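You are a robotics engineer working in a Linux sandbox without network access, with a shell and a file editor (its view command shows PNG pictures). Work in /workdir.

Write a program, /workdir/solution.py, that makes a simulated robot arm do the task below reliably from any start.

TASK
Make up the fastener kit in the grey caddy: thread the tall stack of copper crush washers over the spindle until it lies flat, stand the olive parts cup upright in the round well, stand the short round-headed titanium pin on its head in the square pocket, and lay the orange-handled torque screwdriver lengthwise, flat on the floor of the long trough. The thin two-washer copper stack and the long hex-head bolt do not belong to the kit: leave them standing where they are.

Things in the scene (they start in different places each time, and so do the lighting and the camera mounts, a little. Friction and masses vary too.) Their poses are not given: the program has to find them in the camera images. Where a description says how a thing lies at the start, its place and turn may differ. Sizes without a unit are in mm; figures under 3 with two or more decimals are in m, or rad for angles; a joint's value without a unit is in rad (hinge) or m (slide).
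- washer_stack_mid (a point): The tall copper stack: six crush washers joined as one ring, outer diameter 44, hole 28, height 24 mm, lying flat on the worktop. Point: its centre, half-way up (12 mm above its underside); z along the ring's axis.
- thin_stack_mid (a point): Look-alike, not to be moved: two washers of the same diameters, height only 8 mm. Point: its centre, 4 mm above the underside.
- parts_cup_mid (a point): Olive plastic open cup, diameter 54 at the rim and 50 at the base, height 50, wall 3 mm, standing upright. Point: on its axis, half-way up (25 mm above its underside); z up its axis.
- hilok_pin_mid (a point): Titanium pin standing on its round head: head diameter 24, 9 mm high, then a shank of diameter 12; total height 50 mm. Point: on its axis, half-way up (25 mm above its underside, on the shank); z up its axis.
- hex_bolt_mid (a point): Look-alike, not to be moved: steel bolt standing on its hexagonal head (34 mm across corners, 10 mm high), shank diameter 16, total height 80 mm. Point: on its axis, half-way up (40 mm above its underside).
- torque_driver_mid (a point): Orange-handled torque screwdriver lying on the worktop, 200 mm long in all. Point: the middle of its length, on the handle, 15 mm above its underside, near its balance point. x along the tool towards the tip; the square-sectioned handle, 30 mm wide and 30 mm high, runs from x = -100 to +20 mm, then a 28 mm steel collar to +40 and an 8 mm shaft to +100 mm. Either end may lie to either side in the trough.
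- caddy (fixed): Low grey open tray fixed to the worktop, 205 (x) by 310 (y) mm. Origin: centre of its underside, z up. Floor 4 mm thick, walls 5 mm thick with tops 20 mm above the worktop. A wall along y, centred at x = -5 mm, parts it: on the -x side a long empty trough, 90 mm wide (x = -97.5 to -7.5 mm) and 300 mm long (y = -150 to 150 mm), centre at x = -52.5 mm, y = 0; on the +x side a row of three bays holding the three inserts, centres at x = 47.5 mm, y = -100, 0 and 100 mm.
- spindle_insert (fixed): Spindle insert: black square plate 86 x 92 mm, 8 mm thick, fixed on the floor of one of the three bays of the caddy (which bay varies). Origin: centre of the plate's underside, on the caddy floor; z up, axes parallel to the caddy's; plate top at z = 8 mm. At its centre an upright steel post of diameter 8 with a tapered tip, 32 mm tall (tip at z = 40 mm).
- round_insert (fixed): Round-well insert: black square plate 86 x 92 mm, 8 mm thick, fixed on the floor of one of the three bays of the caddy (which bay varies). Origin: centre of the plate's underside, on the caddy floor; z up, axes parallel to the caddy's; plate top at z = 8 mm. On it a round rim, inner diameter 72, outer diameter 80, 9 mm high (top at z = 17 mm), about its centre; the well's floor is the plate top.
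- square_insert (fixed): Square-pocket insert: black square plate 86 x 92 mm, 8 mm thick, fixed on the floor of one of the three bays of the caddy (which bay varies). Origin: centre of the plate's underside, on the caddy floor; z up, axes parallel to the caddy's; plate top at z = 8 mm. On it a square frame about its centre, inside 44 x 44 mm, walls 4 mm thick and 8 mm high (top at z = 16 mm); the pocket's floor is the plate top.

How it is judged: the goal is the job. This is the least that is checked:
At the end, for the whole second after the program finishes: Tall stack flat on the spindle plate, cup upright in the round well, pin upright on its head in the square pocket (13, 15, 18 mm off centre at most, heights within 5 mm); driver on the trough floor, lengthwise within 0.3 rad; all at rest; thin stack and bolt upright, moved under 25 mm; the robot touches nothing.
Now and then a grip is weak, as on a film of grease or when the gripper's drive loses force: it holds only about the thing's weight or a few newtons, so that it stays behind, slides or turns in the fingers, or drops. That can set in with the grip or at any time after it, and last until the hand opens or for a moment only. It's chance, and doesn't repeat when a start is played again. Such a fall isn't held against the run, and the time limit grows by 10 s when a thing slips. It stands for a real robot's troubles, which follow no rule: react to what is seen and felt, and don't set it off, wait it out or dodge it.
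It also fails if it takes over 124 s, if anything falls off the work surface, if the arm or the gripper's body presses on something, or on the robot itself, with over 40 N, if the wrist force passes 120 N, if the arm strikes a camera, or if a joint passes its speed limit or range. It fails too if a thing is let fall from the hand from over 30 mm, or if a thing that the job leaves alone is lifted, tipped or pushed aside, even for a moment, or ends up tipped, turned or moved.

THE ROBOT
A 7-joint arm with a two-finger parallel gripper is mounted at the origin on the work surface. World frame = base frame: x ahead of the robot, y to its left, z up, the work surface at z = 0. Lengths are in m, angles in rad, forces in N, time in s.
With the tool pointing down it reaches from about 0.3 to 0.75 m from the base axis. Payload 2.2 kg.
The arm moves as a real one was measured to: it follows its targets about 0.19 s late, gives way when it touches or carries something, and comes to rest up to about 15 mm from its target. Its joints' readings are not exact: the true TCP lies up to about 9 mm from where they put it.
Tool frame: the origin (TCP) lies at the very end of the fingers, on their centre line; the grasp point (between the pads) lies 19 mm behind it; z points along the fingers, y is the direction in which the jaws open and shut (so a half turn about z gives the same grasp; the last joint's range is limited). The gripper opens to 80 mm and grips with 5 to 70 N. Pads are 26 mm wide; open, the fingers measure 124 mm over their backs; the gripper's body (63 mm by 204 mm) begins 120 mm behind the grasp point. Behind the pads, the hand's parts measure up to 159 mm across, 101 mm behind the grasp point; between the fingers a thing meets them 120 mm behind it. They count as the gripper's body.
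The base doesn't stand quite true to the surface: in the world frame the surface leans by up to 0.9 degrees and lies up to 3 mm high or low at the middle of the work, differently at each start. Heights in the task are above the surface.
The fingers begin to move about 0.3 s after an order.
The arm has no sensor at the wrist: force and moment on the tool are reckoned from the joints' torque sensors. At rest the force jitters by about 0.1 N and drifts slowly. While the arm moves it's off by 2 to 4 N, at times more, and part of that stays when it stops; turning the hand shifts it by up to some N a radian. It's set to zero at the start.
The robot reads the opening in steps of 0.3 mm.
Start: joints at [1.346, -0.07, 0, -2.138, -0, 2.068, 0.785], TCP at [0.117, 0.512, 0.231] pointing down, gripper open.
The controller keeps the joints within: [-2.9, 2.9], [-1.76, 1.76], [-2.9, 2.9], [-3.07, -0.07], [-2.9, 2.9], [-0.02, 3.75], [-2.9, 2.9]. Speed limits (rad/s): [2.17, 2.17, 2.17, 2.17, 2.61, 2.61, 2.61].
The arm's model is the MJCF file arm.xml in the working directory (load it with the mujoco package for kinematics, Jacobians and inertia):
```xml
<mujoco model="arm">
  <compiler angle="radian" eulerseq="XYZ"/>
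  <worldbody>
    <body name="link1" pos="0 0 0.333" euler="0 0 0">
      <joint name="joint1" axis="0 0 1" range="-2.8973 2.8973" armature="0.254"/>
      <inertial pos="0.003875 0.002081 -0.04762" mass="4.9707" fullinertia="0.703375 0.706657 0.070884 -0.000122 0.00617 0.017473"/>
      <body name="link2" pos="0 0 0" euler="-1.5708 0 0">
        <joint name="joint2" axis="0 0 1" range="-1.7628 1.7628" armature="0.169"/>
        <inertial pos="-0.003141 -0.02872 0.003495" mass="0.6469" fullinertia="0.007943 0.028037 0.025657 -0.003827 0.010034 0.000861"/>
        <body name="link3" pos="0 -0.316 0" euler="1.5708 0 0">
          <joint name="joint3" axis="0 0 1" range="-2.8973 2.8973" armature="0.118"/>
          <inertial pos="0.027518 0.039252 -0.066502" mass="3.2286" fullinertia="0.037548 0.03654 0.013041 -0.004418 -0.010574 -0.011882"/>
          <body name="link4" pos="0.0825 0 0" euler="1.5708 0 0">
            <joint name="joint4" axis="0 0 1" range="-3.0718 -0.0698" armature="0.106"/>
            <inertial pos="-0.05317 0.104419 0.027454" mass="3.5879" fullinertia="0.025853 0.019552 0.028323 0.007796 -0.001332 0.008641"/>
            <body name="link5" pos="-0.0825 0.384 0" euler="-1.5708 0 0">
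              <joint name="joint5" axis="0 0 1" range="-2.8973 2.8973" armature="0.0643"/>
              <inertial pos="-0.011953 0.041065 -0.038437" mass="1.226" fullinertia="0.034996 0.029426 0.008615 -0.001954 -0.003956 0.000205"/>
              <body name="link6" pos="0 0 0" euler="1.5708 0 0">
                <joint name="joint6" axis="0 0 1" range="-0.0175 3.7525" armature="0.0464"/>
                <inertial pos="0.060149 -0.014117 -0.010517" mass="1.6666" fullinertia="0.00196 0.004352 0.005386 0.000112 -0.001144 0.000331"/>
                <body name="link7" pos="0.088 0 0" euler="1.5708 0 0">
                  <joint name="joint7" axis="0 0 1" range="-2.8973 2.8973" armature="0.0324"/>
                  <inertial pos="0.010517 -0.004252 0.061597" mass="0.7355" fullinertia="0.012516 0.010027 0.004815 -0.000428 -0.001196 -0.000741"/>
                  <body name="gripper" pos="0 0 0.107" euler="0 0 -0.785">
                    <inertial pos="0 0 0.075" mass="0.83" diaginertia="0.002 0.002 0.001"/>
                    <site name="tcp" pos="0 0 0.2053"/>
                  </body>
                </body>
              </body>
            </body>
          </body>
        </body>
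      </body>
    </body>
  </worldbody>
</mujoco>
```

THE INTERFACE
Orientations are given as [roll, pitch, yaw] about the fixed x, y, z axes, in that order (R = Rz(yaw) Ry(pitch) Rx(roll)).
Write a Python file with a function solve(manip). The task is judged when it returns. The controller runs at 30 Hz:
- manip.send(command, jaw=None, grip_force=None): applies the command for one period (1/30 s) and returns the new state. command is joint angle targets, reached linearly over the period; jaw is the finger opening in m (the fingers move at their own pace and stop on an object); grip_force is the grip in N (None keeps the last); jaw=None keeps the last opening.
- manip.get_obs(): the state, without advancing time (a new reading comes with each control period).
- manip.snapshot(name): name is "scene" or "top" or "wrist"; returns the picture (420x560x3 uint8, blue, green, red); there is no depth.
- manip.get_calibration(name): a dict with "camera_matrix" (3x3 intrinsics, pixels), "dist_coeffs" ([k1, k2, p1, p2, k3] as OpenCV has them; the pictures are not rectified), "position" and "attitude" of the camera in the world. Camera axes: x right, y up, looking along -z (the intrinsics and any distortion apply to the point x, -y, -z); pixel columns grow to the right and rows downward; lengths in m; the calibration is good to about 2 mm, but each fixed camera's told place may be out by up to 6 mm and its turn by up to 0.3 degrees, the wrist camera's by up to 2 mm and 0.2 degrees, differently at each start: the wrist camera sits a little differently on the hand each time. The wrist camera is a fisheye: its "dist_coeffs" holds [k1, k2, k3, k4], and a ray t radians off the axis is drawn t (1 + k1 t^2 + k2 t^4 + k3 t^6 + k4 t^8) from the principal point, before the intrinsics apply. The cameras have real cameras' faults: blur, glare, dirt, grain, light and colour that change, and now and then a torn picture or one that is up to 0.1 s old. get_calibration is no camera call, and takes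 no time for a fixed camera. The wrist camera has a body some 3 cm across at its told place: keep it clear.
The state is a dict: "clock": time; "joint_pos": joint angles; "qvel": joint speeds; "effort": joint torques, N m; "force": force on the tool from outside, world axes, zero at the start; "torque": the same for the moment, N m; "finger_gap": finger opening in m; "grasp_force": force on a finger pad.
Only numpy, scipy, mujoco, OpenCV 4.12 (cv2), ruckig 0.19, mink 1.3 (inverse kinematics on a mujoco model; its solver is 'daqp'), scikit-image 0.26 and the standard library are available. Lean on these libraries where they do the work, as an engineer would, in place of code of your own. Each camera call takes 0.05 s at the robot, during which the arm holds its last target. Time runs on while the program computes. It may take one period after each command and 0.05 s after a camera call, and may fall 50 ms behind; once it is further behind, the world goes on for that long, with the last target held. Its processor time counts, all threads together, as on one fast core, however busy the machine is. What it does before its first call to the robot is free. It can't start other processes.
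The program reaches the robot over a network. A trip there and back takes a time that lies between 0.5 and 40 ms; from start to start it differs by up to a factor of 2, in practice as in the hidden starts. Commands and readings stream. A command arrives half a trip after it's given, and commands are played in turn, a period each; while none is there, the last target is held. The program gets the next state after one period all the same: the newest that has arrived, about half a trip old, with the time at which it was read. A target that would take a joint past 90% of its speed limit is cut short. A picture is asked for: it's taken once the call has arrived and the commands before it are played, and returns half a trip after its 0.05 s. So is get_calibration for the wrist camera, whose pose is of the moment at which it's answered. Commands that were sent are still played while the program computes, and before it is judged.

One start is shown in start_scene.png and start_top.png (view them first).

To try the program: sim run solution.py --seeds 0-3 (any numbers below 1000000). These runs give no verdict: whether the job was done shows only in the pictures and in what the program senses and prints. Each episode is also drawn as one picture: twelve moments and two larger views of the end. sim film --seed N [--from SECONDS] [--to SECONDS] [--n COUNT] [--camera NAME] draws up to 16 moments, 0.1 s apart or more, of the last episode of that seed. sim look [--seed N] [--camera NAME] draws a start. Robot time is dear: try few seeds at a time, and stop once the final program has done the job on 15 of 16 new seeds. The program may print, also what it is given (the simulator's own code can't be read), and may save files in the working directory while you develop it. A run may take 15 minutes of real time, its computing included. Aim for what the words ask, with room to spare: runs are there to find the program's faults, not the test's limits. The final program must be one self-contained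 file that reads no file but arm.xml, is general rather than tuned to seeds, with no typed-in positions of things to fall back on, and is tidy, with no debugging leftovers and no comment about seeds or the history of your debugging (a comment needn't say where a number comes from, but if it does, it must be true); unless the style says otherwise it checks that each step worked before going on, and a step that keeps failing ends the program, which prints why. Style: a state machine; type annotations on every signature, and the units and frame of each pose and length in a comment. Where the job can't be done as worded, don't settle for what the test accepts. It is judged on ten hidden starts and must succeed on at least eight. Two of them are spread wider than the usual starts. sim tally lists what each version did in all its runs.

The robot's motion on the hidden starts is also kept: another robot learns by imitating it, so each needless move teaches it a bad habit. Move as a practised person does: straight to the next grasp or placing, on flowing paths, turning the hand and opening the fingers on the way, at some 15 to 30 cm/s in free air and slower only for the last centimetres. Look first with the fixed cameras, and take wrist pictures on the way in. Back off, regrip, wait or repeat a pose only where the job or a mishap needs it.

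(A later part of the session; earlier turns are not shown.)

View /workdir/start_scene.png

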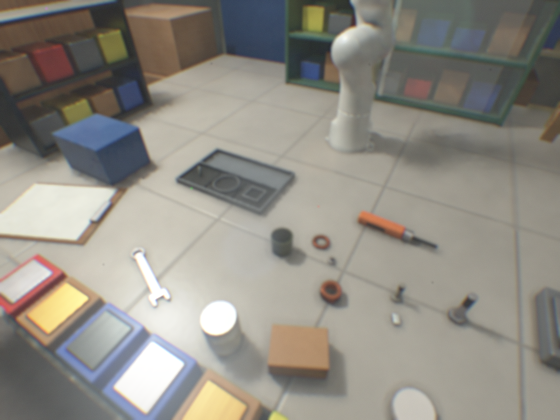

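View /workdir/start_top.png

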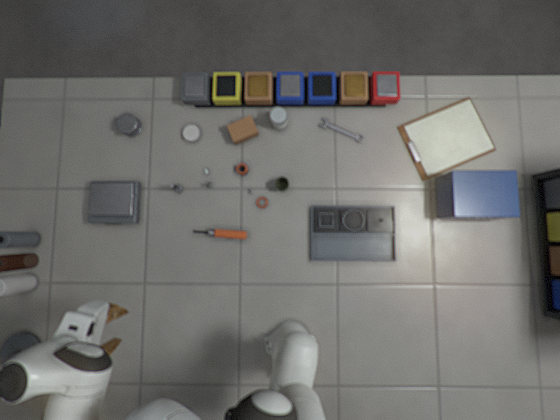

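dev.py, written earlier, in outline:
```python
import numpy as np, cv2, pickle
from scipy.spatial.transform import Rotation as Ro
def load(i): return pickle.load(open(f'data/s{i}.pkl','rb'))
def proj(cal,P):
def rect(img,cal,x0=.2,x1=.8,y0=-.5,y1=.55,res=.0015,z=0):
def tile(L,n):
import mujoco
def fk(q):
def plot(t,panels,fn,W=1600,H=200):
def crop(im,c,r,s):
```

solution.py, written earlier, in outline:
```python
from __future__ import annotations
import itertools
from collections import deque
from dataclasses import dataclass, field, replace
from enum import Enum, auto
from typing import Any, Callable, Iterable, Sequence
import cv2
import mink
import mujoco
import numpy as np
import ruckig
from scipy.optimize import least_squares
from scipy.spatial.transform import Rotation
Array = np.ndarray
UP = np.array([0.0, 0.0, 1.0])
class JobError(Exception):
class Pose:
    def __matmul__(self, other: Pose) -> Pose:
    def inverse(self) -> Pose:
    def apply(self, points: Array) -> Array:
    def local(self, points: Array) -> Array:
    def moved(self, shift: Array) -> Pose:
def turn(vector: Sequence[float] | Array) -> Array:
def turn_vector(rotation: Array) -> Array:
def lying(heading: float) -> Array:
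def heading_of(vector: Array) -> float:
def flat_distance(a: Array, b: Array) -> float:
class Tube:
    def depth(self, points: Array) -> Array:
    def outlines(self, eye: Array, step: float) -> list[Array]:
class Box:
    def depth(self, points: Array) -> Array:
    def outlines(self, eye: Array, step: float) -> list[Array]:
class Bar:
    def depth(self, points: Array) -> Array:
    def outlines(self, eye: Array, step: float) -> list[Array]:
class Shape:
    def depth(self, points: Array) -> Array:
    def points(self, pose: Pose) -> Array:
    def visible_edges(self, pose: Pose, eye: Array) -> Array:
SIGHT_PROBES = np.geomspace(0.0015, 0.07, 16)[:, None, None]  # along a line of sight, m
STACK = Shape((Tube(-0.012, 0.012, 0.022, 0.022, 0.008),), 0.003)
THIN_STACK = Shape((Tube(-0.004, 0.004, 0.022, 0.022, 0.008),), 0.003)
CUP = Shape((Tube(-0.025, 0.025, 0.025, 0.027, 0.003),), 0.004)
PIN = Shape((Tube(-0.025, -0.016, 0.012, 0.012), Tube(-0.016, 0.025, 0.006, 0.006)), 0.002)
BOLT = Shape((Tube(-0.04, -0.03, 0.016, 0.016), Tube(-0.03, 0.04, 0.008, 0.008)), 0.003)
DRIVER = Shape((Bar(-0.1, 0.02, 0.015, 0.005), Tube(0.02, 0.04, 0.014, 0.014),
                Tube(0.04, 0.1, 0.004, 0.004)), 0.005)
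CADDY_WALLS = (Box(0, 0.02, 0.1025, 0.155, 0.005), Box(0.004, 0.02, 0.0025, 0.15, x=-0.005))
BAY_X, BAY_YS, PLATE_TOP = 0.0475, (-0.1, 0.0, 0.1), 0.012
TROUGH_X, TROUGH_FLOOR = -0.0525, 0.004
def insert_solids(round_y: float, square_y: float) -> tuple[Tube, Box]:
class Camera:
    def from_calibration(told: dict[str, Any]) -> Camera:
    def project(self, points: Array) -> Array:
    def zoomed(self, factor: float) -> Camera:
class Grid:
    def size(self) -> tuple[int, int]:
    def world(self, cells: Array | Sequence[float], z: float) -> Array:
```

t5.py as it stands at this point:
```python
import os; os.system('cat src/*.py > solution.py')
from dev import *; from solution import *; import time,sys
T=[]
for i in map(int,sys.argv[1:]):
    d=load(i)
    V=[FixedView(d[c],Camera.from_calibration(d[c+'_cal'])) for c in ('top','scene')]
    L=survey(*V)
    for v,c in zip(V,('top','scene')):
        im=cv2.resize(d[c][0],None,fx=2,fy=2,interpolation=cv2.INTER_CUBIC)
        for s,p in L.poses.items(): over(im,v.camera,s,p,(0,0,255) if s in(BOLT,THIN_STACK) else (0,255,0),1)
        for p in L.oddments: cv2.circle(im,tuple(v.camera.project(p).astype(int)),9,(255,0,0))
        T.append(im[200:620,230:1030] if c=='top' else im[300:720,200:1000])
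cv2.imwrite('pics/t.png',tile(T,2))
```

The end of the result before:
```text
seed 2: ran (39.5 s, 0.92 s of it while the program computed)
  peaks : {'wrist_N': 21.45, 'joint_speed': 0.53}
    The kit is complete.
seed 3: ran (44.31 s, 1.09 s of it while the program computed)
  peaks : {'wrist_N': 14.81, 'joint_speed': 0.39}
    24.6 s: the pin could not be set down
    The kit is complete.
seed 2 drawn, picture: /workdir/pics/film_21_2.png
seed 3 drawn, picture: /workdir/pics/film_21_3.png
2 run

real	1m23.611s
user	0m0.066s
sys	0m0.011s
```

```bash
cd /workdir; cat > show.py <<'E'
from dev import *; from solution import *; import sys
np.set_printoptions(precision=1,suppress=True,linewidth=190)
SH={'stack':STACK,'thin':THIN_STACK,'cup':CUP,'pin':PIN,'bolt':BOLT,'driver':DRIVER}
def loadr(i): return pickle.load(open(f'data/r{i}.pkl','rb'))
if __name__=='__main__':
    G=loadr(sys.argv[1]); t0,t1=(float(sys.argv[2]),float(sys.argv[3])) if len(sys.argv)>3 else (0,999)
    S=[s for s in G['steps'] if t0<=s[2]['clock']<=t1]; t=np.array([s[2]['clock'] for s in S]); p=np.array([fk(s[2]['joint_pos'])[0] for s in S]); st,ex,go,tr=[np.array([s[k] for s in S]) for k in (3,4,5,6)]
    v=np.gradient(p,t+np.arange(len(t))*1e-6,axis=0)
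    plot(t,[('z',np.c_[p[:,2],st[:,2],go[:,2]]),('speed',np.clip(np.c_[np.linalg.norm(v,axis=1),v[:,2]],-.5,.5)),('err',ex[:,:3]-p),('togoal',np.clip(go[:,:2]-p[:,:2],-.015,.015)),('yaw',st[:,3:]),('F',[s[2]['force'] for s in S]),('gap/gf',[(s[2]['finger_gap']*1e3,s[2]['grasp_force'],s[1]*1e3) for s in S])],'pics/p.png',H=170)
    print(' '.join(f'{e[0]:.1f}:{e[1]}' for e in G['ev'] if t0<=e[0]<=t1))
    cam=Camera.from_calibration(G['cal']['wrist'][0]); mount=Pose(*fk(G['cal']['wrist'][1]['joint_pos'])).inverse()@cam.pose
    _,w,pk=BAY_ORDERS[G['ev'][-1][3]['votes'].argmax()]; SH['caddy']=Shape(CADDY_WALLS+insert_solids(w,pk),.008)
    T=[]
    for k,(n,im,o) in enumerate(G['pics']):
        if n!='wrist' or not t0<=o['clock']<=t1: continue
        im=im.copy(); F={f[1]:f for f in G['fits'] if f[0]==k}
        for _,nm,P,R,r,cp,cR,state in F.values():
            c=replace(cam,pose=Pose(cp,cR)); over(im,c,SH[nm],Pose(P,R),r=1); h=(c.pose@mount.inverse()).inverse()@Pose(P,R)
            print(f"{o['clock']:.2f} {state} {nm} {P*1e3} sc {r[0]:.2f} {r[1]:.2f}",*(('tool',h.p*1e3,h.R[:,2]*100) if nm!='caddy' else (round(heading_of(R[:,0]),3),)))
        cv2.putText(im,f"{o['clock']:.2f}",(185,130),0,.5,(255,255,0)); T.append(im if len(sys.argv)>4 else im[110:350,180:450])
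    if T: cv2.imwrite('pics/t.png',tile(T,3 if len(sys.argv)>4 else 7))
E
python show.py 2
```

View /workdir/pics/film_21_2.png

View /workdir/pics/p.png

View /workdir/pics/t.png

```text
0.0:survey 1.1:choose 1.2:reach 5.0:grip 5.7:carry 8.3:release 8.7:check 9.2:choose 9.2:reach 13.1:grip 13.8:carry 17.9:release 18.3:check 18.8:choose 18.8:reach 22.9:grip 23.6:carry 27.1:release 27.5:check 28.1:choose 28.1:reach 32.1:grip 32.8:carry 37.0:release 37.4:check 37.9:choose 37.9:finish
3.95 reach stack [628.7  31.1  16.2] sc 0.57 0.73 tool [-10.   60.4  67.2] [  -1.3    0.1 -100. ]
4.18 reach stack [628.4  31.2  14.8] sc 0.60 1.00 tool [-0.9 12.4 30. ] [ -3.   -1.2 -99.9]
7.24 carry stack [ 518.7 -156.9   85.2] sc 0.52 0.78 tool [ 1.8  0.8 -3.5] [  4.5  -0.2 -99.9]
7.24 carry caddy [ 438.3 -199.8    0.9] sc 0.65 0.56 -0.21
7.47 carry stack [ 491.  -194.4   64.5] sc 0.54 0.77 tool [ 1.9  0.7 -4.3] [  3.9  -0.2 -99.9]
7.47 carry caddy [ 436.2 -200.5    0.3] sc 0.57 0.66 -0.222
7.80 carry stack [ 481.7 -208.2   65.4] sc 0.52 0.76 tool [ 2.2  0.2 -6. ] [   1.9   -0.2 -100. ]
7.80 carry caddy [ 437.1 -201.3   -0.3] sc 0.69 0.69 -0.212
8.13 carry stack [ 482.9 -205.9   55.6] sc 0.53 0.77 tool [ 1.8  0.4 -4.7] [   2.7   -0.2 -100. ]
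8.13 carry caddy [ 437.3 -200.9    0.1] sc 0.69 0.68 -0.211
9.17 check stack [ 481.5 -211.4   18.4] sc 0.47 1.00 tool [-2.7 -3.   1. ] [  3.5   0.5 -99.9]
11.77 reach cup [577.1 401.9  28. ] sc 0.55 1.00 tool [ 43.7 -20.7  85.4] [  -0.3   -0.7 -100. ]
12.00 reach cup [577.7 406.2  24.4] sc 0.64 1.00 tool [ 8.8  2.1 52.7] [  -1.    -0.6 -100. ]
12.23 reach cup [575.6 402.5  33. ] sc 0.69 1.00 tool [-6.5  1.7 17.1] [  -2.4   -0.2 -100. ]
12.57 reach cup [575.8 402.3  32. ] sc 0.70 1.00 tool [-7.2 -7.8 21.8] [  -1.7    0.8 -100. ]
17.02 carry cup [ 472.3 -251.   123.7] sc 0.57 0.71 tool [-0.8  0.1 -5.4] [   0.3   -0.1 -100. ]
17.02 carry caddy [ 437.  -204.5    1.2] sc 0.60 0.65 -0.212
17.26 carry cup [ 466.9 -299.4   81.1] sc 0.59 0.70 tool [-0.1 -0.1 -6.2] [  -1.    -0.1 -100. ]
17.26 carry caddy [ 442.9 -212.7   -3.8] sc 0.44 0.59 -0.205
17.48 carry cup [ 464.3 -314.2   47. ] sc 0.61 0.71 tool [-0.6  0.1 -5.8] [   0.5   -0.1 -100. ]
17.48 carry caddy [ 436.7 -206.6   -0.6] sc 0.64 0.50 -0.214
18.82 check cup [ 465.3 -310.2   44.4] sc 0.40 0.88 tool [ 3.2 -6.8  0.2] [   0.5    0.7 -100. ]
20.78 reach pin [543.4 109.9  26.4] sc 0.27 1.00 tool [ 48.  -21.1  86.7] [   0.9    1.4 -100. ]
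21.02 reach pin [543.2 109.7  31.9] sc 0.49 1.00 tool [10.5  6.5 42.7] [   0.     0.4 -100. ]
21.25 reach pin [541.7 109.1  27.6] sc 0.53 1.00 tool [-4.   2.4 23.8] [  -1.2   -0.2 -100. ]
21.57 reach pin [541.8 109.1  27.5] sc 0.59 0.87 tool [-6.8 -7.6 26.3] [  -0.5    0.5 -100. ]
21.91 reach pin [541.8 109.1  27.6] sc 0.56 0.90 tool [-3.9 -6.2 24.5] [  -0.8    0.4 -100. ]
22.23 reach pin [541.7 108.9  27.4] sc 0.51 1.00 tool [-0.3 -1.8 25. ] [  -0.2    0.4 -100. ]
25.00 carry pin [508.4 -56.5  88.3] sc 0.07 0.19 tool [-1.5 -2.7 -6.9] [  5.5   0.3 -99.9]
25.00 carry caddy [ 440.5 -195.9   -0.2] sc 0.47 0.38 -0.205
25.23 carry pin [ 502.3 -103.8   85. ] sc 0.13 0.20 tool [-0.5 -2.8 -6.7] [  9.3   0.3 -99.6]
25.23 carry caddy [ 406.4 -225.9  -13.4] sc 0.15 0.28 -0.221
25.47 carry pin [ 501.2 -118.1   70.3] sc 0.20 0.19 tool [ 0.  -2.1 -6.6] [ 14.    0.3 -99. ]
25.47 carry caddy [ 407.5 -225.3  -11.2] sc 0.14 0.32 -0.214
25.70 carry pin [ 503.7 -106.2   52.6] sc 0.25 0.16 tool [ 0.8 -1.9 -6.3] [ 21.1   0.3 -97.7]
25.70 carry caddy [ 438.4 -199.    -0.7] sc 0.61 0.47 -0.209
26.02 carry pin [ 506.6 -101.2   51.8] sc 0.33 0.24 tool [ 2.3 -3.6 -6.1] [ 26.1   0.3 -96.5]
26.02 carry caddy [ 438.  -200.4    0.3] sc 0.66 0.44 -0.21
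26.36 carry pin [ 510.5 -100.8   54.2] sc 0.31 0.34 tool [ 4.3 -6.  -5.7] [ 31.1   0.3 -95.1]
26.36 carry caddy [ 438.2 -200.3    0.8] sc 0.68 0.42 -0.211
26.68 carry pin [ 509.3 -104.5   54.1] sc -0.03 0.42 tool [ 5.4 -8.2 -5.3] [ 32.4   0.3 -94.6]
26.68 carry caddy [ 422.4 -215.1    5.1] sc 0.17 0.31 -0.209
27.02 carry pin [ 509.1 -107.3   49.4] sc -0.04 0.53 tool [ 9.  -8.8 -4.9] [ 34.5   0.3 -93.9]
27.02 carry caddy [ 422.3 -215.3    5.3] sc 0.17 0.34 -0.21
28.05 check pin [504.6 -97.3  41.8] sc 0.33 0.69 tool [ 12.8 -25.3   1.9] [ 35.    3.5 -93.6]
30.12 reach driver [329.2 330.5  23.6] sc 0.42 0.69 tool [-37.9 -27.7  68.7] [98.4 17.8  0.8]
30.35 reach driver [325.5 333.5  13. ] sc 0.44 1.00 tool [-6.1  2.8 40. ] [99.9  3.5 -0.4]
30.57 reach driver [325.2 334.9  13.5] sc 0.39 1.00 tool [ 0.1  3.9 16.1] [100.    0.   -0.7]
30.91 reach driver [324.7 334.5  12.3] sc 0.40 1.00 tool [-3.   7.4 18.7] [100.   -0.6  -0.5]
31.23 reach driver [322.8 334.7  13.5] sc 0.46 1.00 tool [ 1.4  5.1 18.6] [100.    0.   -0.4]
31.57 reach driver [324.9 334.5  13.7] sc 0.41 1.00 tool [ 6.1 -1.8 14.8] [100.   -0.1  -0.2]
35.36 carry driver [ 373.  -129.6  116. ] sc 0.74 0.70 tool [  2.    0.4 -11.8] [99.9  0.1  4.3]
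35.36 carry caddy [ 437.3 -199.3    2.2] sc 0.60 0.57 -0.204
35.59 carry driver [ 381.6 -180.7   83. ] sc 0.70 0.70 tool [  2.5   0.2 -12.9] [99.9  0.1  3.7]
35.59 carry caddy [ 439.5 -199.7   -4.3] sc 0.48 0.68 -0.217
35.83 carry driver [ 385.4 -193.3   39.5] sc 0.68 0.74 tool [  2.    0.4 -10. ] [100.    0.1   1.3]
35.83 carry caddy [ 439.2 -197.7    0.3] sc 0.58 0.65 -0.209
37.86 check driver [ 387.1 -187.8   12.3] sc 0.69 0.94 tool [ 0.9  3.9 -3.3] [100.    0.3   1.4]
```

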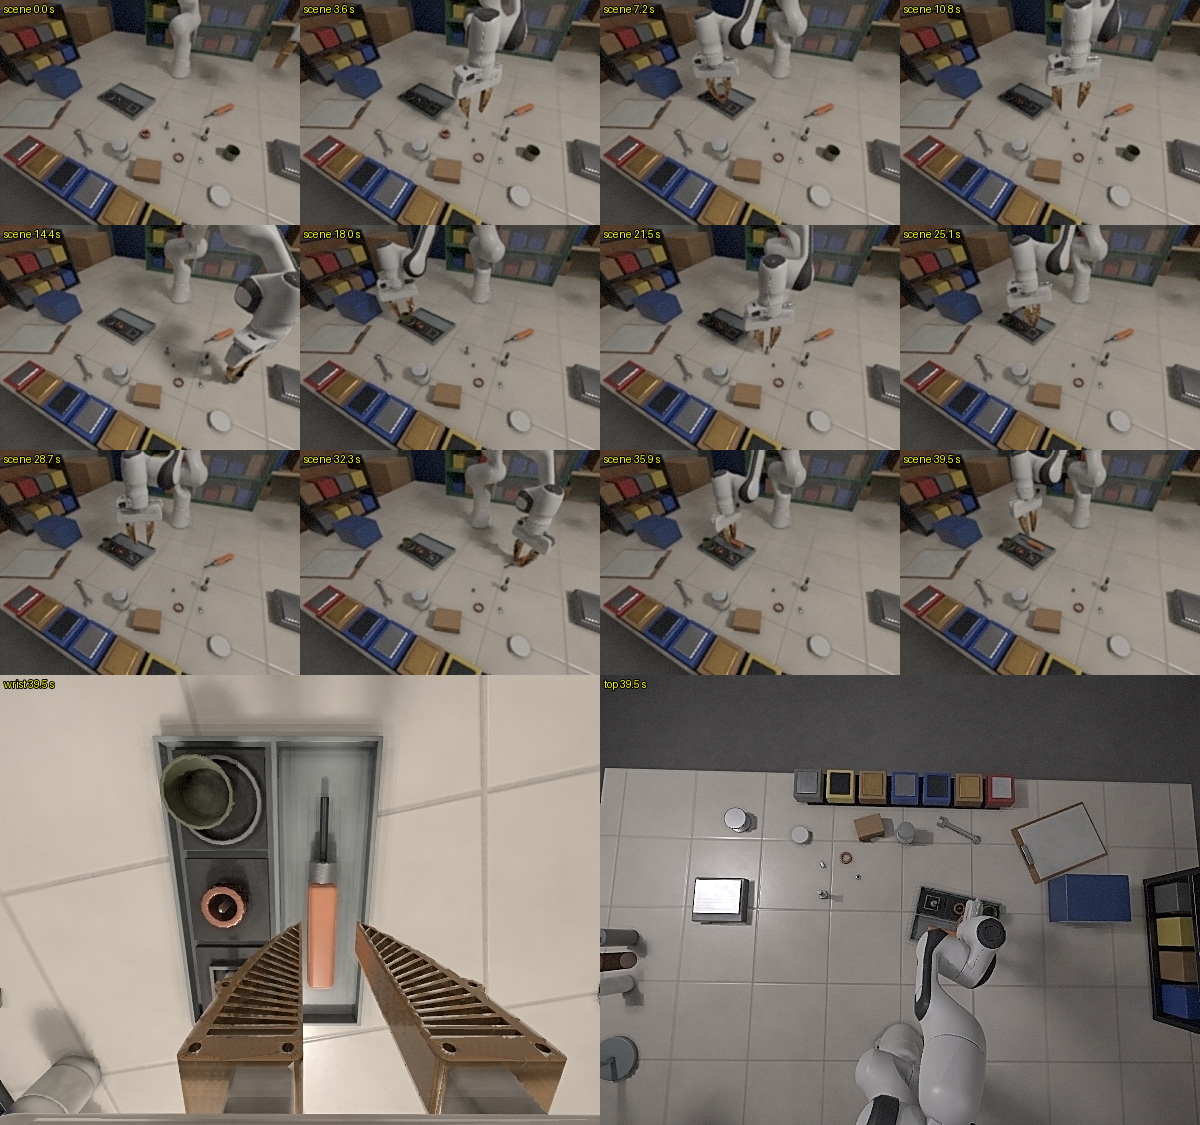

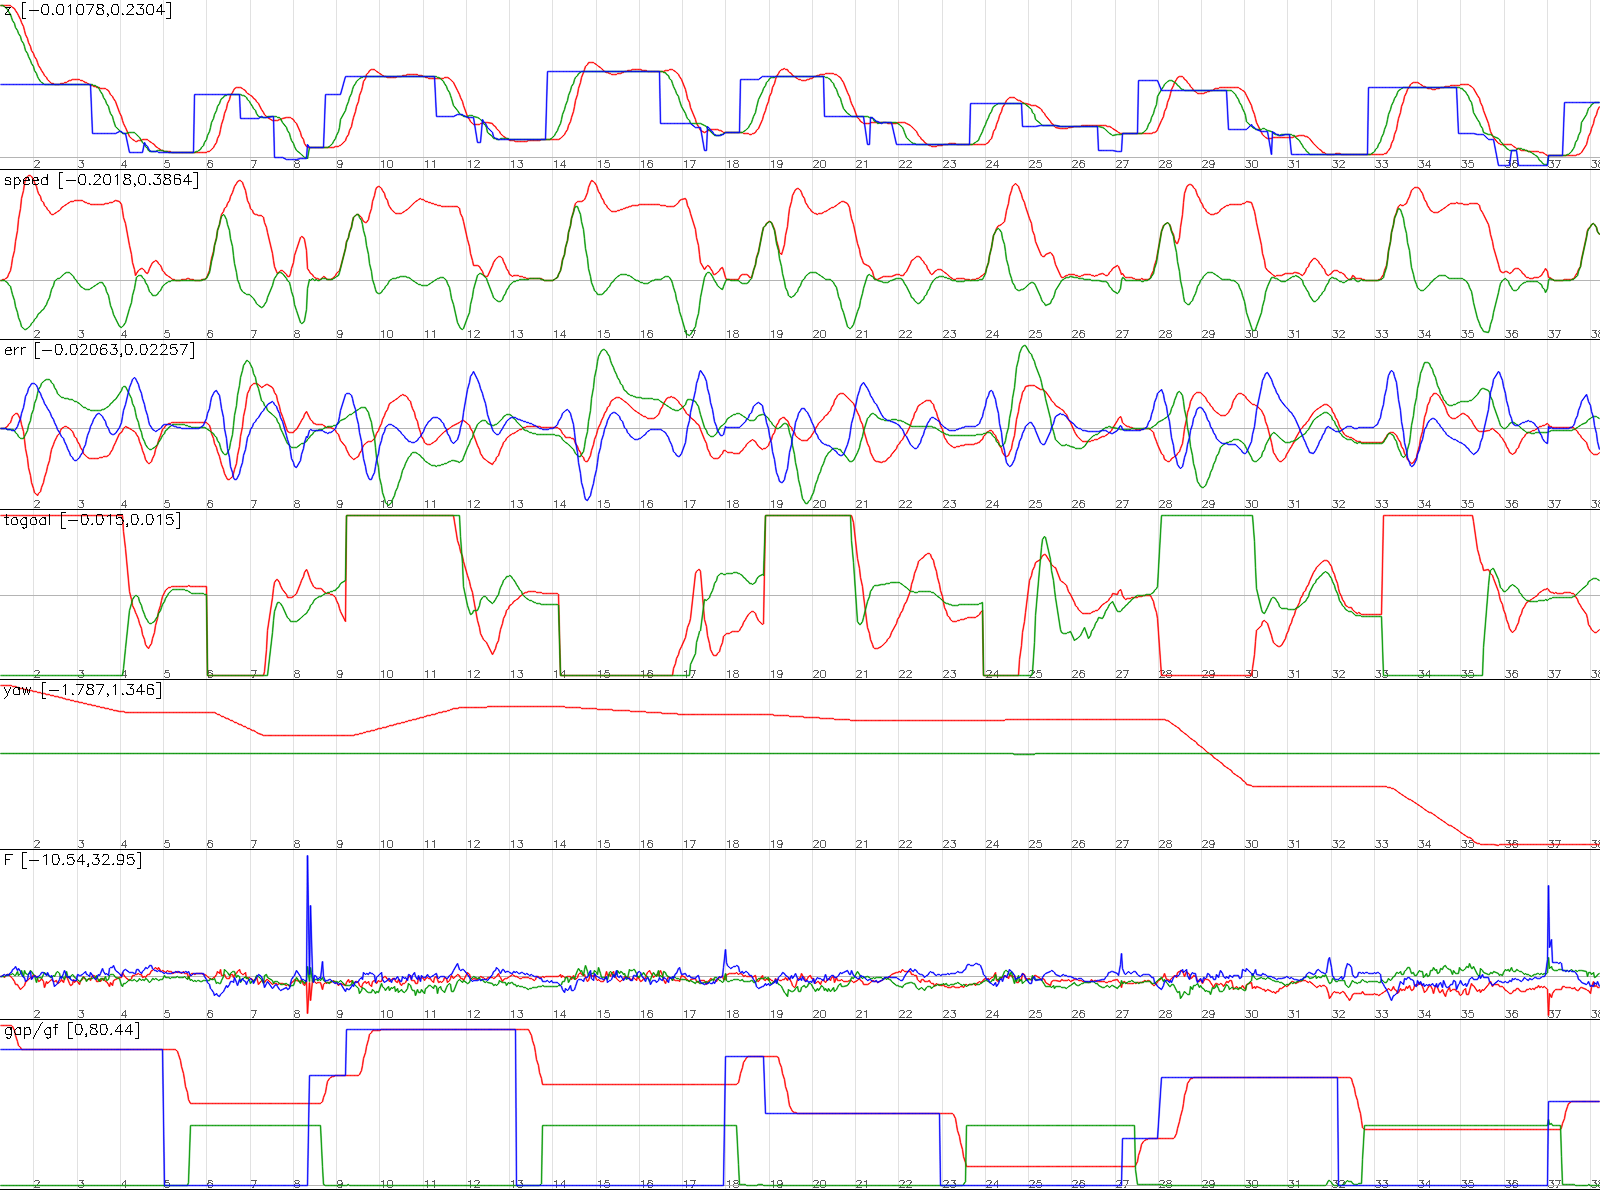

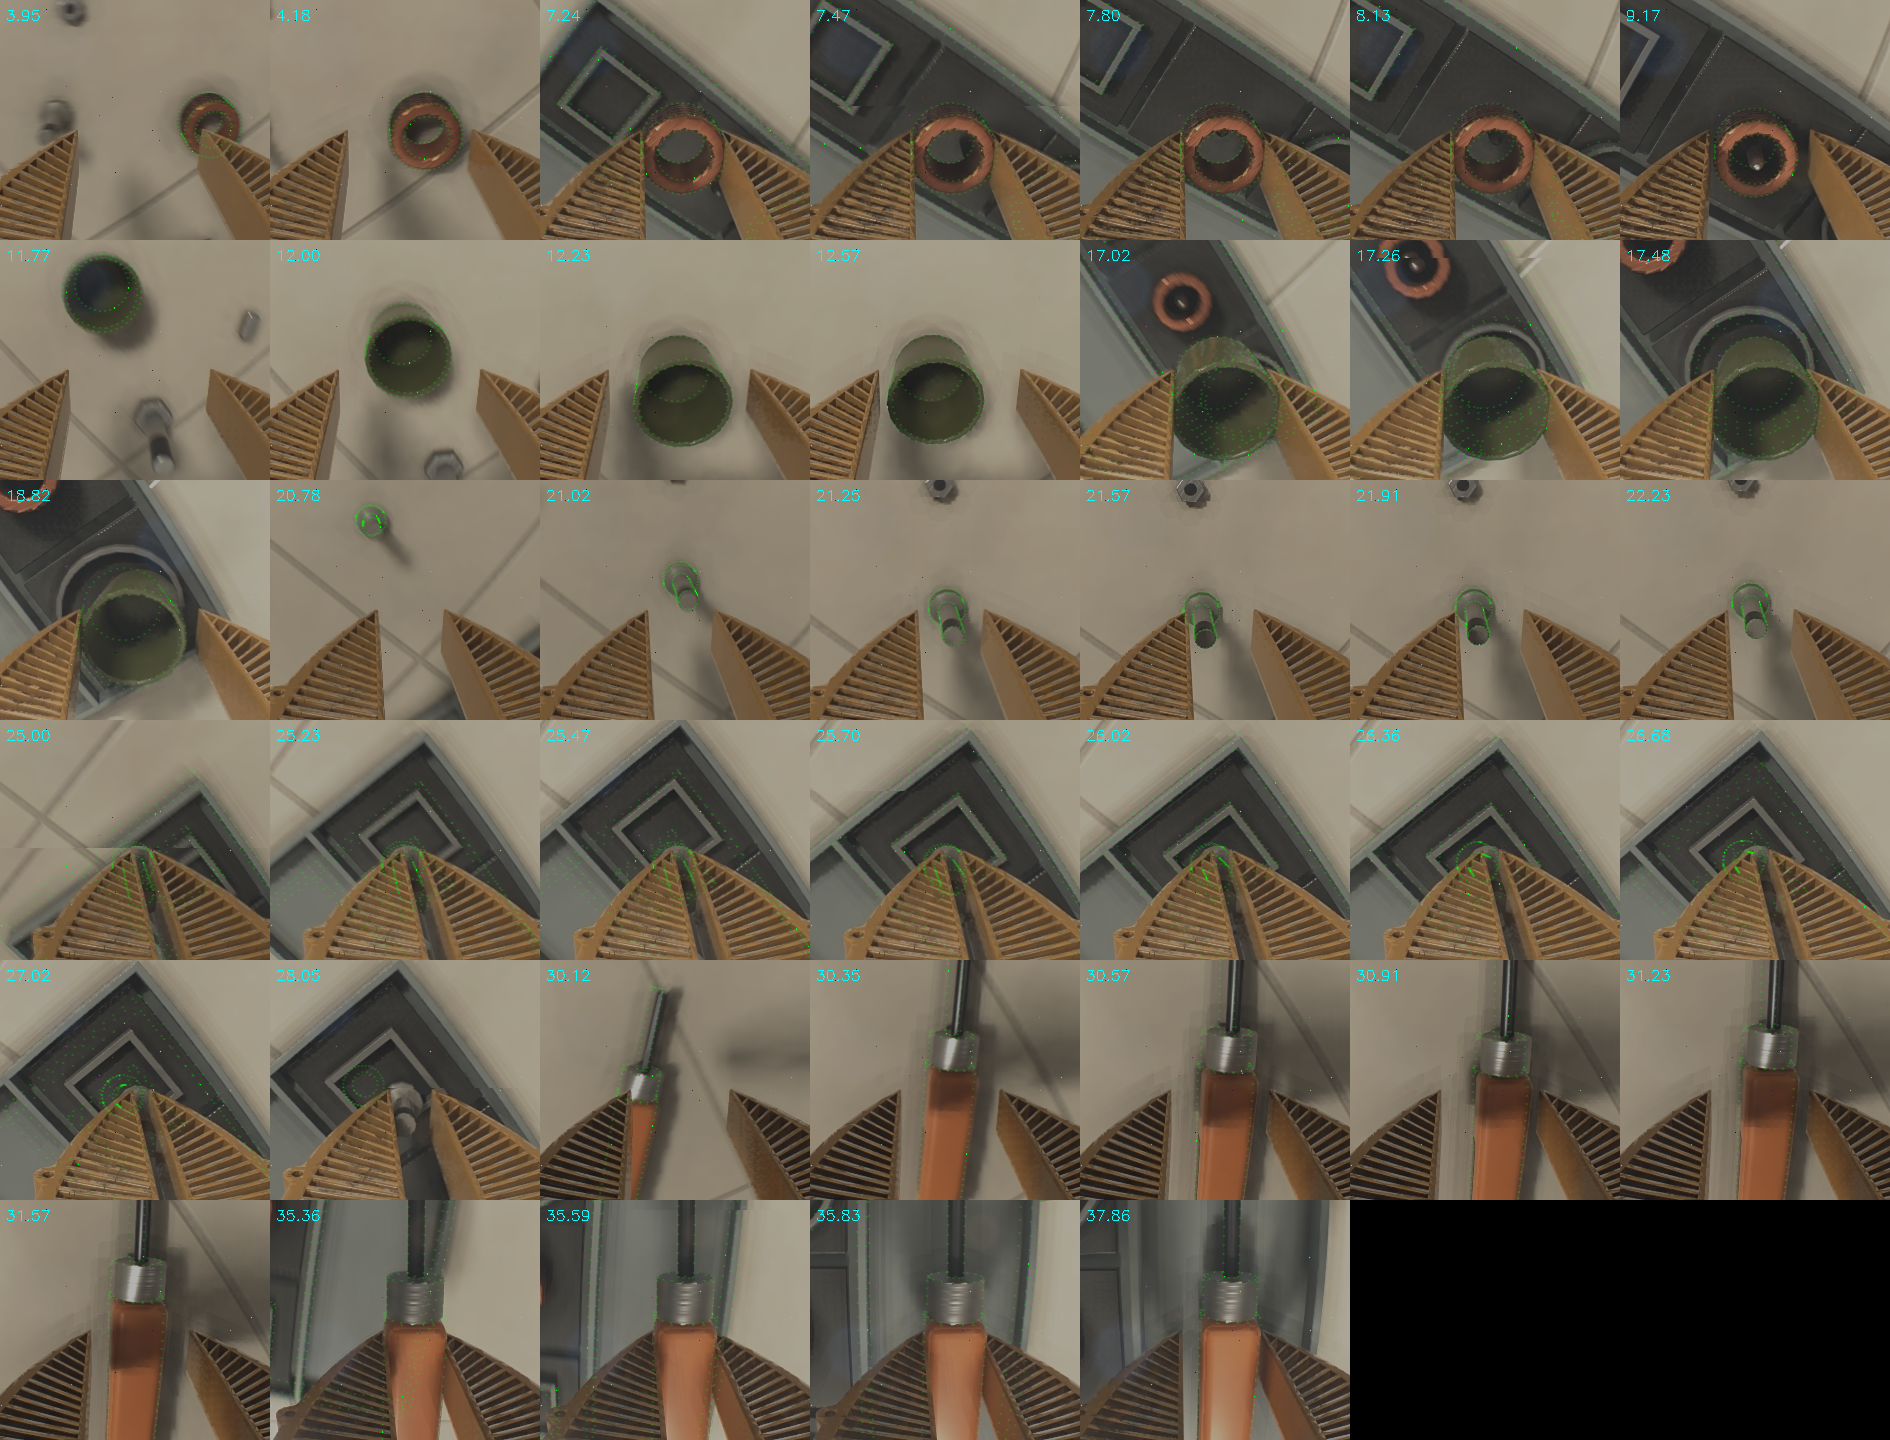

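```bash
cd /workdir; cat > id2.py <<'E'
from dev import *
import dev,sys; m,d=dev._m,dev._d
from scipy.ndimage import gaussian_filter1d as gf
np.set_printoptions(precision=4,suppress=True,linewidth=170)
def get(name):
    if name=='exp':
        L,P=pickle.load(open('data/exp1.pkl','rb')); C=[(l[0],l[3]) for l in L]
    else: C=[(s[0],s[2]) for s in pickle.load(open(f'data/{name}.pkl','rb'))['steps']]
    t=np.array([c[1]['clock'] for c in C]); qc=np.array([c[0] for c in C])
    tt=[];qq=[]
    for i in range(len(t)):
        if i and t[i]-t[i-1]>.055: tt.append(t[i]-1/30);qq.append(qc[i-1])
        tt.append(t[i]);qq.append(qc[i])
    T=np.arange(t[0],t[-1],1/60); I=lambda a,b:np.stack([np.interp(T,a,np.array(b)[:,j]) for j in range(np.array(b).shape[1])],1)
    q,v,tau,F=[I(t,[c[1][k] for c in C]) for k in ('joint_pos','qvel','effort','force')]; qc=I(tt,qq)
    a=np.gradient(v,T,axis=0); Ma=[];G=[];Js=[]
    for i in range(len(T)):
        d.qpos[:]=q[i];d.qvel[:]=0;mujoco.mj_forward(m,d);g=d.qfrc_bias.copy();J=np.zeros((6,7));mujoco.mj_jacSite(m,d,J[:3],J[3:],0);Js.append(J)
        d.qvel[:]=v[i];d.qacc[:]=a[i];mujoco.mj_inverse(m,d);Ma.append(d.qfrc_inverse-g);G.append(g)
    return dict(T=T,q=q,v=v,a=a,qc=qc,Ma=np.array(Ma),G=np.array(G),J=np.array(Js),tau=tau,F=F)
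if __name__=='__main__':
  D=[get(n) for n in sys.argv[1:]]; D={k:np.concatenate([x[k] for x in D]) for k in D[0]}
  S=lambda x:gf(x,2.5,axis=0)
  e=S(D['qc']-D['q']);v=S(D['v']);a=S(D['a']);Ma=S(D['Ma']);sg=S(np.tanh(D['v']/.005))
  for j in range(7):
    k=(abs(v[:,j])>.015)&(abs(D['F'][:,2])<6)
    if k.sum()<20: continue
    for nm,A in (('own',np.c_[v[:,j],sg[:,j],a[:,j],Ma[:,j],np.gradient(Ma[:,j])*60,D['G'][:,j],v[:,0]*0+1]),('all',np.c_[v[:,[0,1,3,5,6]],sg[:,[0,1,3,5,6]],a[:,j],Ma[:,j],np.gradient(Ma[:,j])*60,D['G'][:,j],v[:,0]*0+1])):
        s=np.linalg.lstsq(A[k],e[k,j],rcond=None)[0]; print(j,nm,k.sum(),s,np.std(A[k]@s-e[k,j]).round(4))
E
cp data/r2.pkl data/a2.pkl; cp data/r3.pkl data/a3.pkl; python id2.py exp a2 a3
```

```text
0 own 2688 [0.1867 0.0109 0.01   0.0035 0.0005 0.     0.0016] 0.004
0 all 2688 [ 0.189   0.0041 -0.0052 -0.0046 -0.0036  0.0108 -0.0005  0.0001  0.0003  0.0006  0.0107  0.0032  0.0005  0.      0.0019] 0.0039
1 own 3532 [ 0.2404  0.0155  0.0278 -0.0009  0.0009 -0.0001 -0.0129] 0.01
1 all 3532 [-0.0004  0.1945  0.0361  0.0058 -0.0004  0.0018  0.0155  0.0066  0.0023 -0.0005  0.0284 -0.0002  0.0005 -0.     -0.0109] 0.0066
2 own 996 [ 0.1387  0.0027  0.0258 -0.0018  0.0002 -0.0106  0.0029] 0.0076
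2 all 996 [-0.0077 -0.0148  0.0213  0.0154  0.0028 -0.0056  0.0015 -0.0022  0.0004 -0.0012 -0.0009  0.0064 -0.0003 -0.0088  0.0037] 0.0073
3 own 3711 [ 0.2644  0.012   0.0272 -0.0082  0.0011  0.0003 -0.0095] 0.0118
3 all 3711 [-0.0079 -0.0588  0.3032  0.0676  0.0024  0.0017  0.0128  0.0093 -0.0038  0.0018  0.0252 -0.0063  0.0008  0.0006 -0.0156] 0.0078
4 own 586 [ 0.2297  0.0177  0.017  -0.0231  0.0025  0.0095 -0.0021] 0.0027
4 all 586 [-0.0155  0.022   0.0294  0.0781  0.0017  0.0073 -0.0085 -0.002   0.0019 -0.0197 -0.0207  0.1606 -0.0295 -0.0624  0.0274] 0.0096
5 own 3437 [ 0.1587  0.0292  0.0171 -0.0442 -0.0006 -0.0402  0.0921] 0.01
5 all 3437 [-0.0046  0.0174 -0.0468  0.1226  0.0021 -0.0002  0.0033 -0.0044  0.0269  0.0007  0.0147 -0.0419 -0.0015 -0.0148  0.0309] 0.0063
6 own 2486 [ 0.1953  0.0139  0.026  -0.2792  0.0199  0.4344 -0.0005] 0.0056
6 all 2486 [-0.0161 -0.004   0.0045  0.0098  0.2032  0.0022 -0.0002 -0.0008 -0.0027  0.0147  0.029  -0.3845  0.0189  0.5175 -0.0011] 0.005
```

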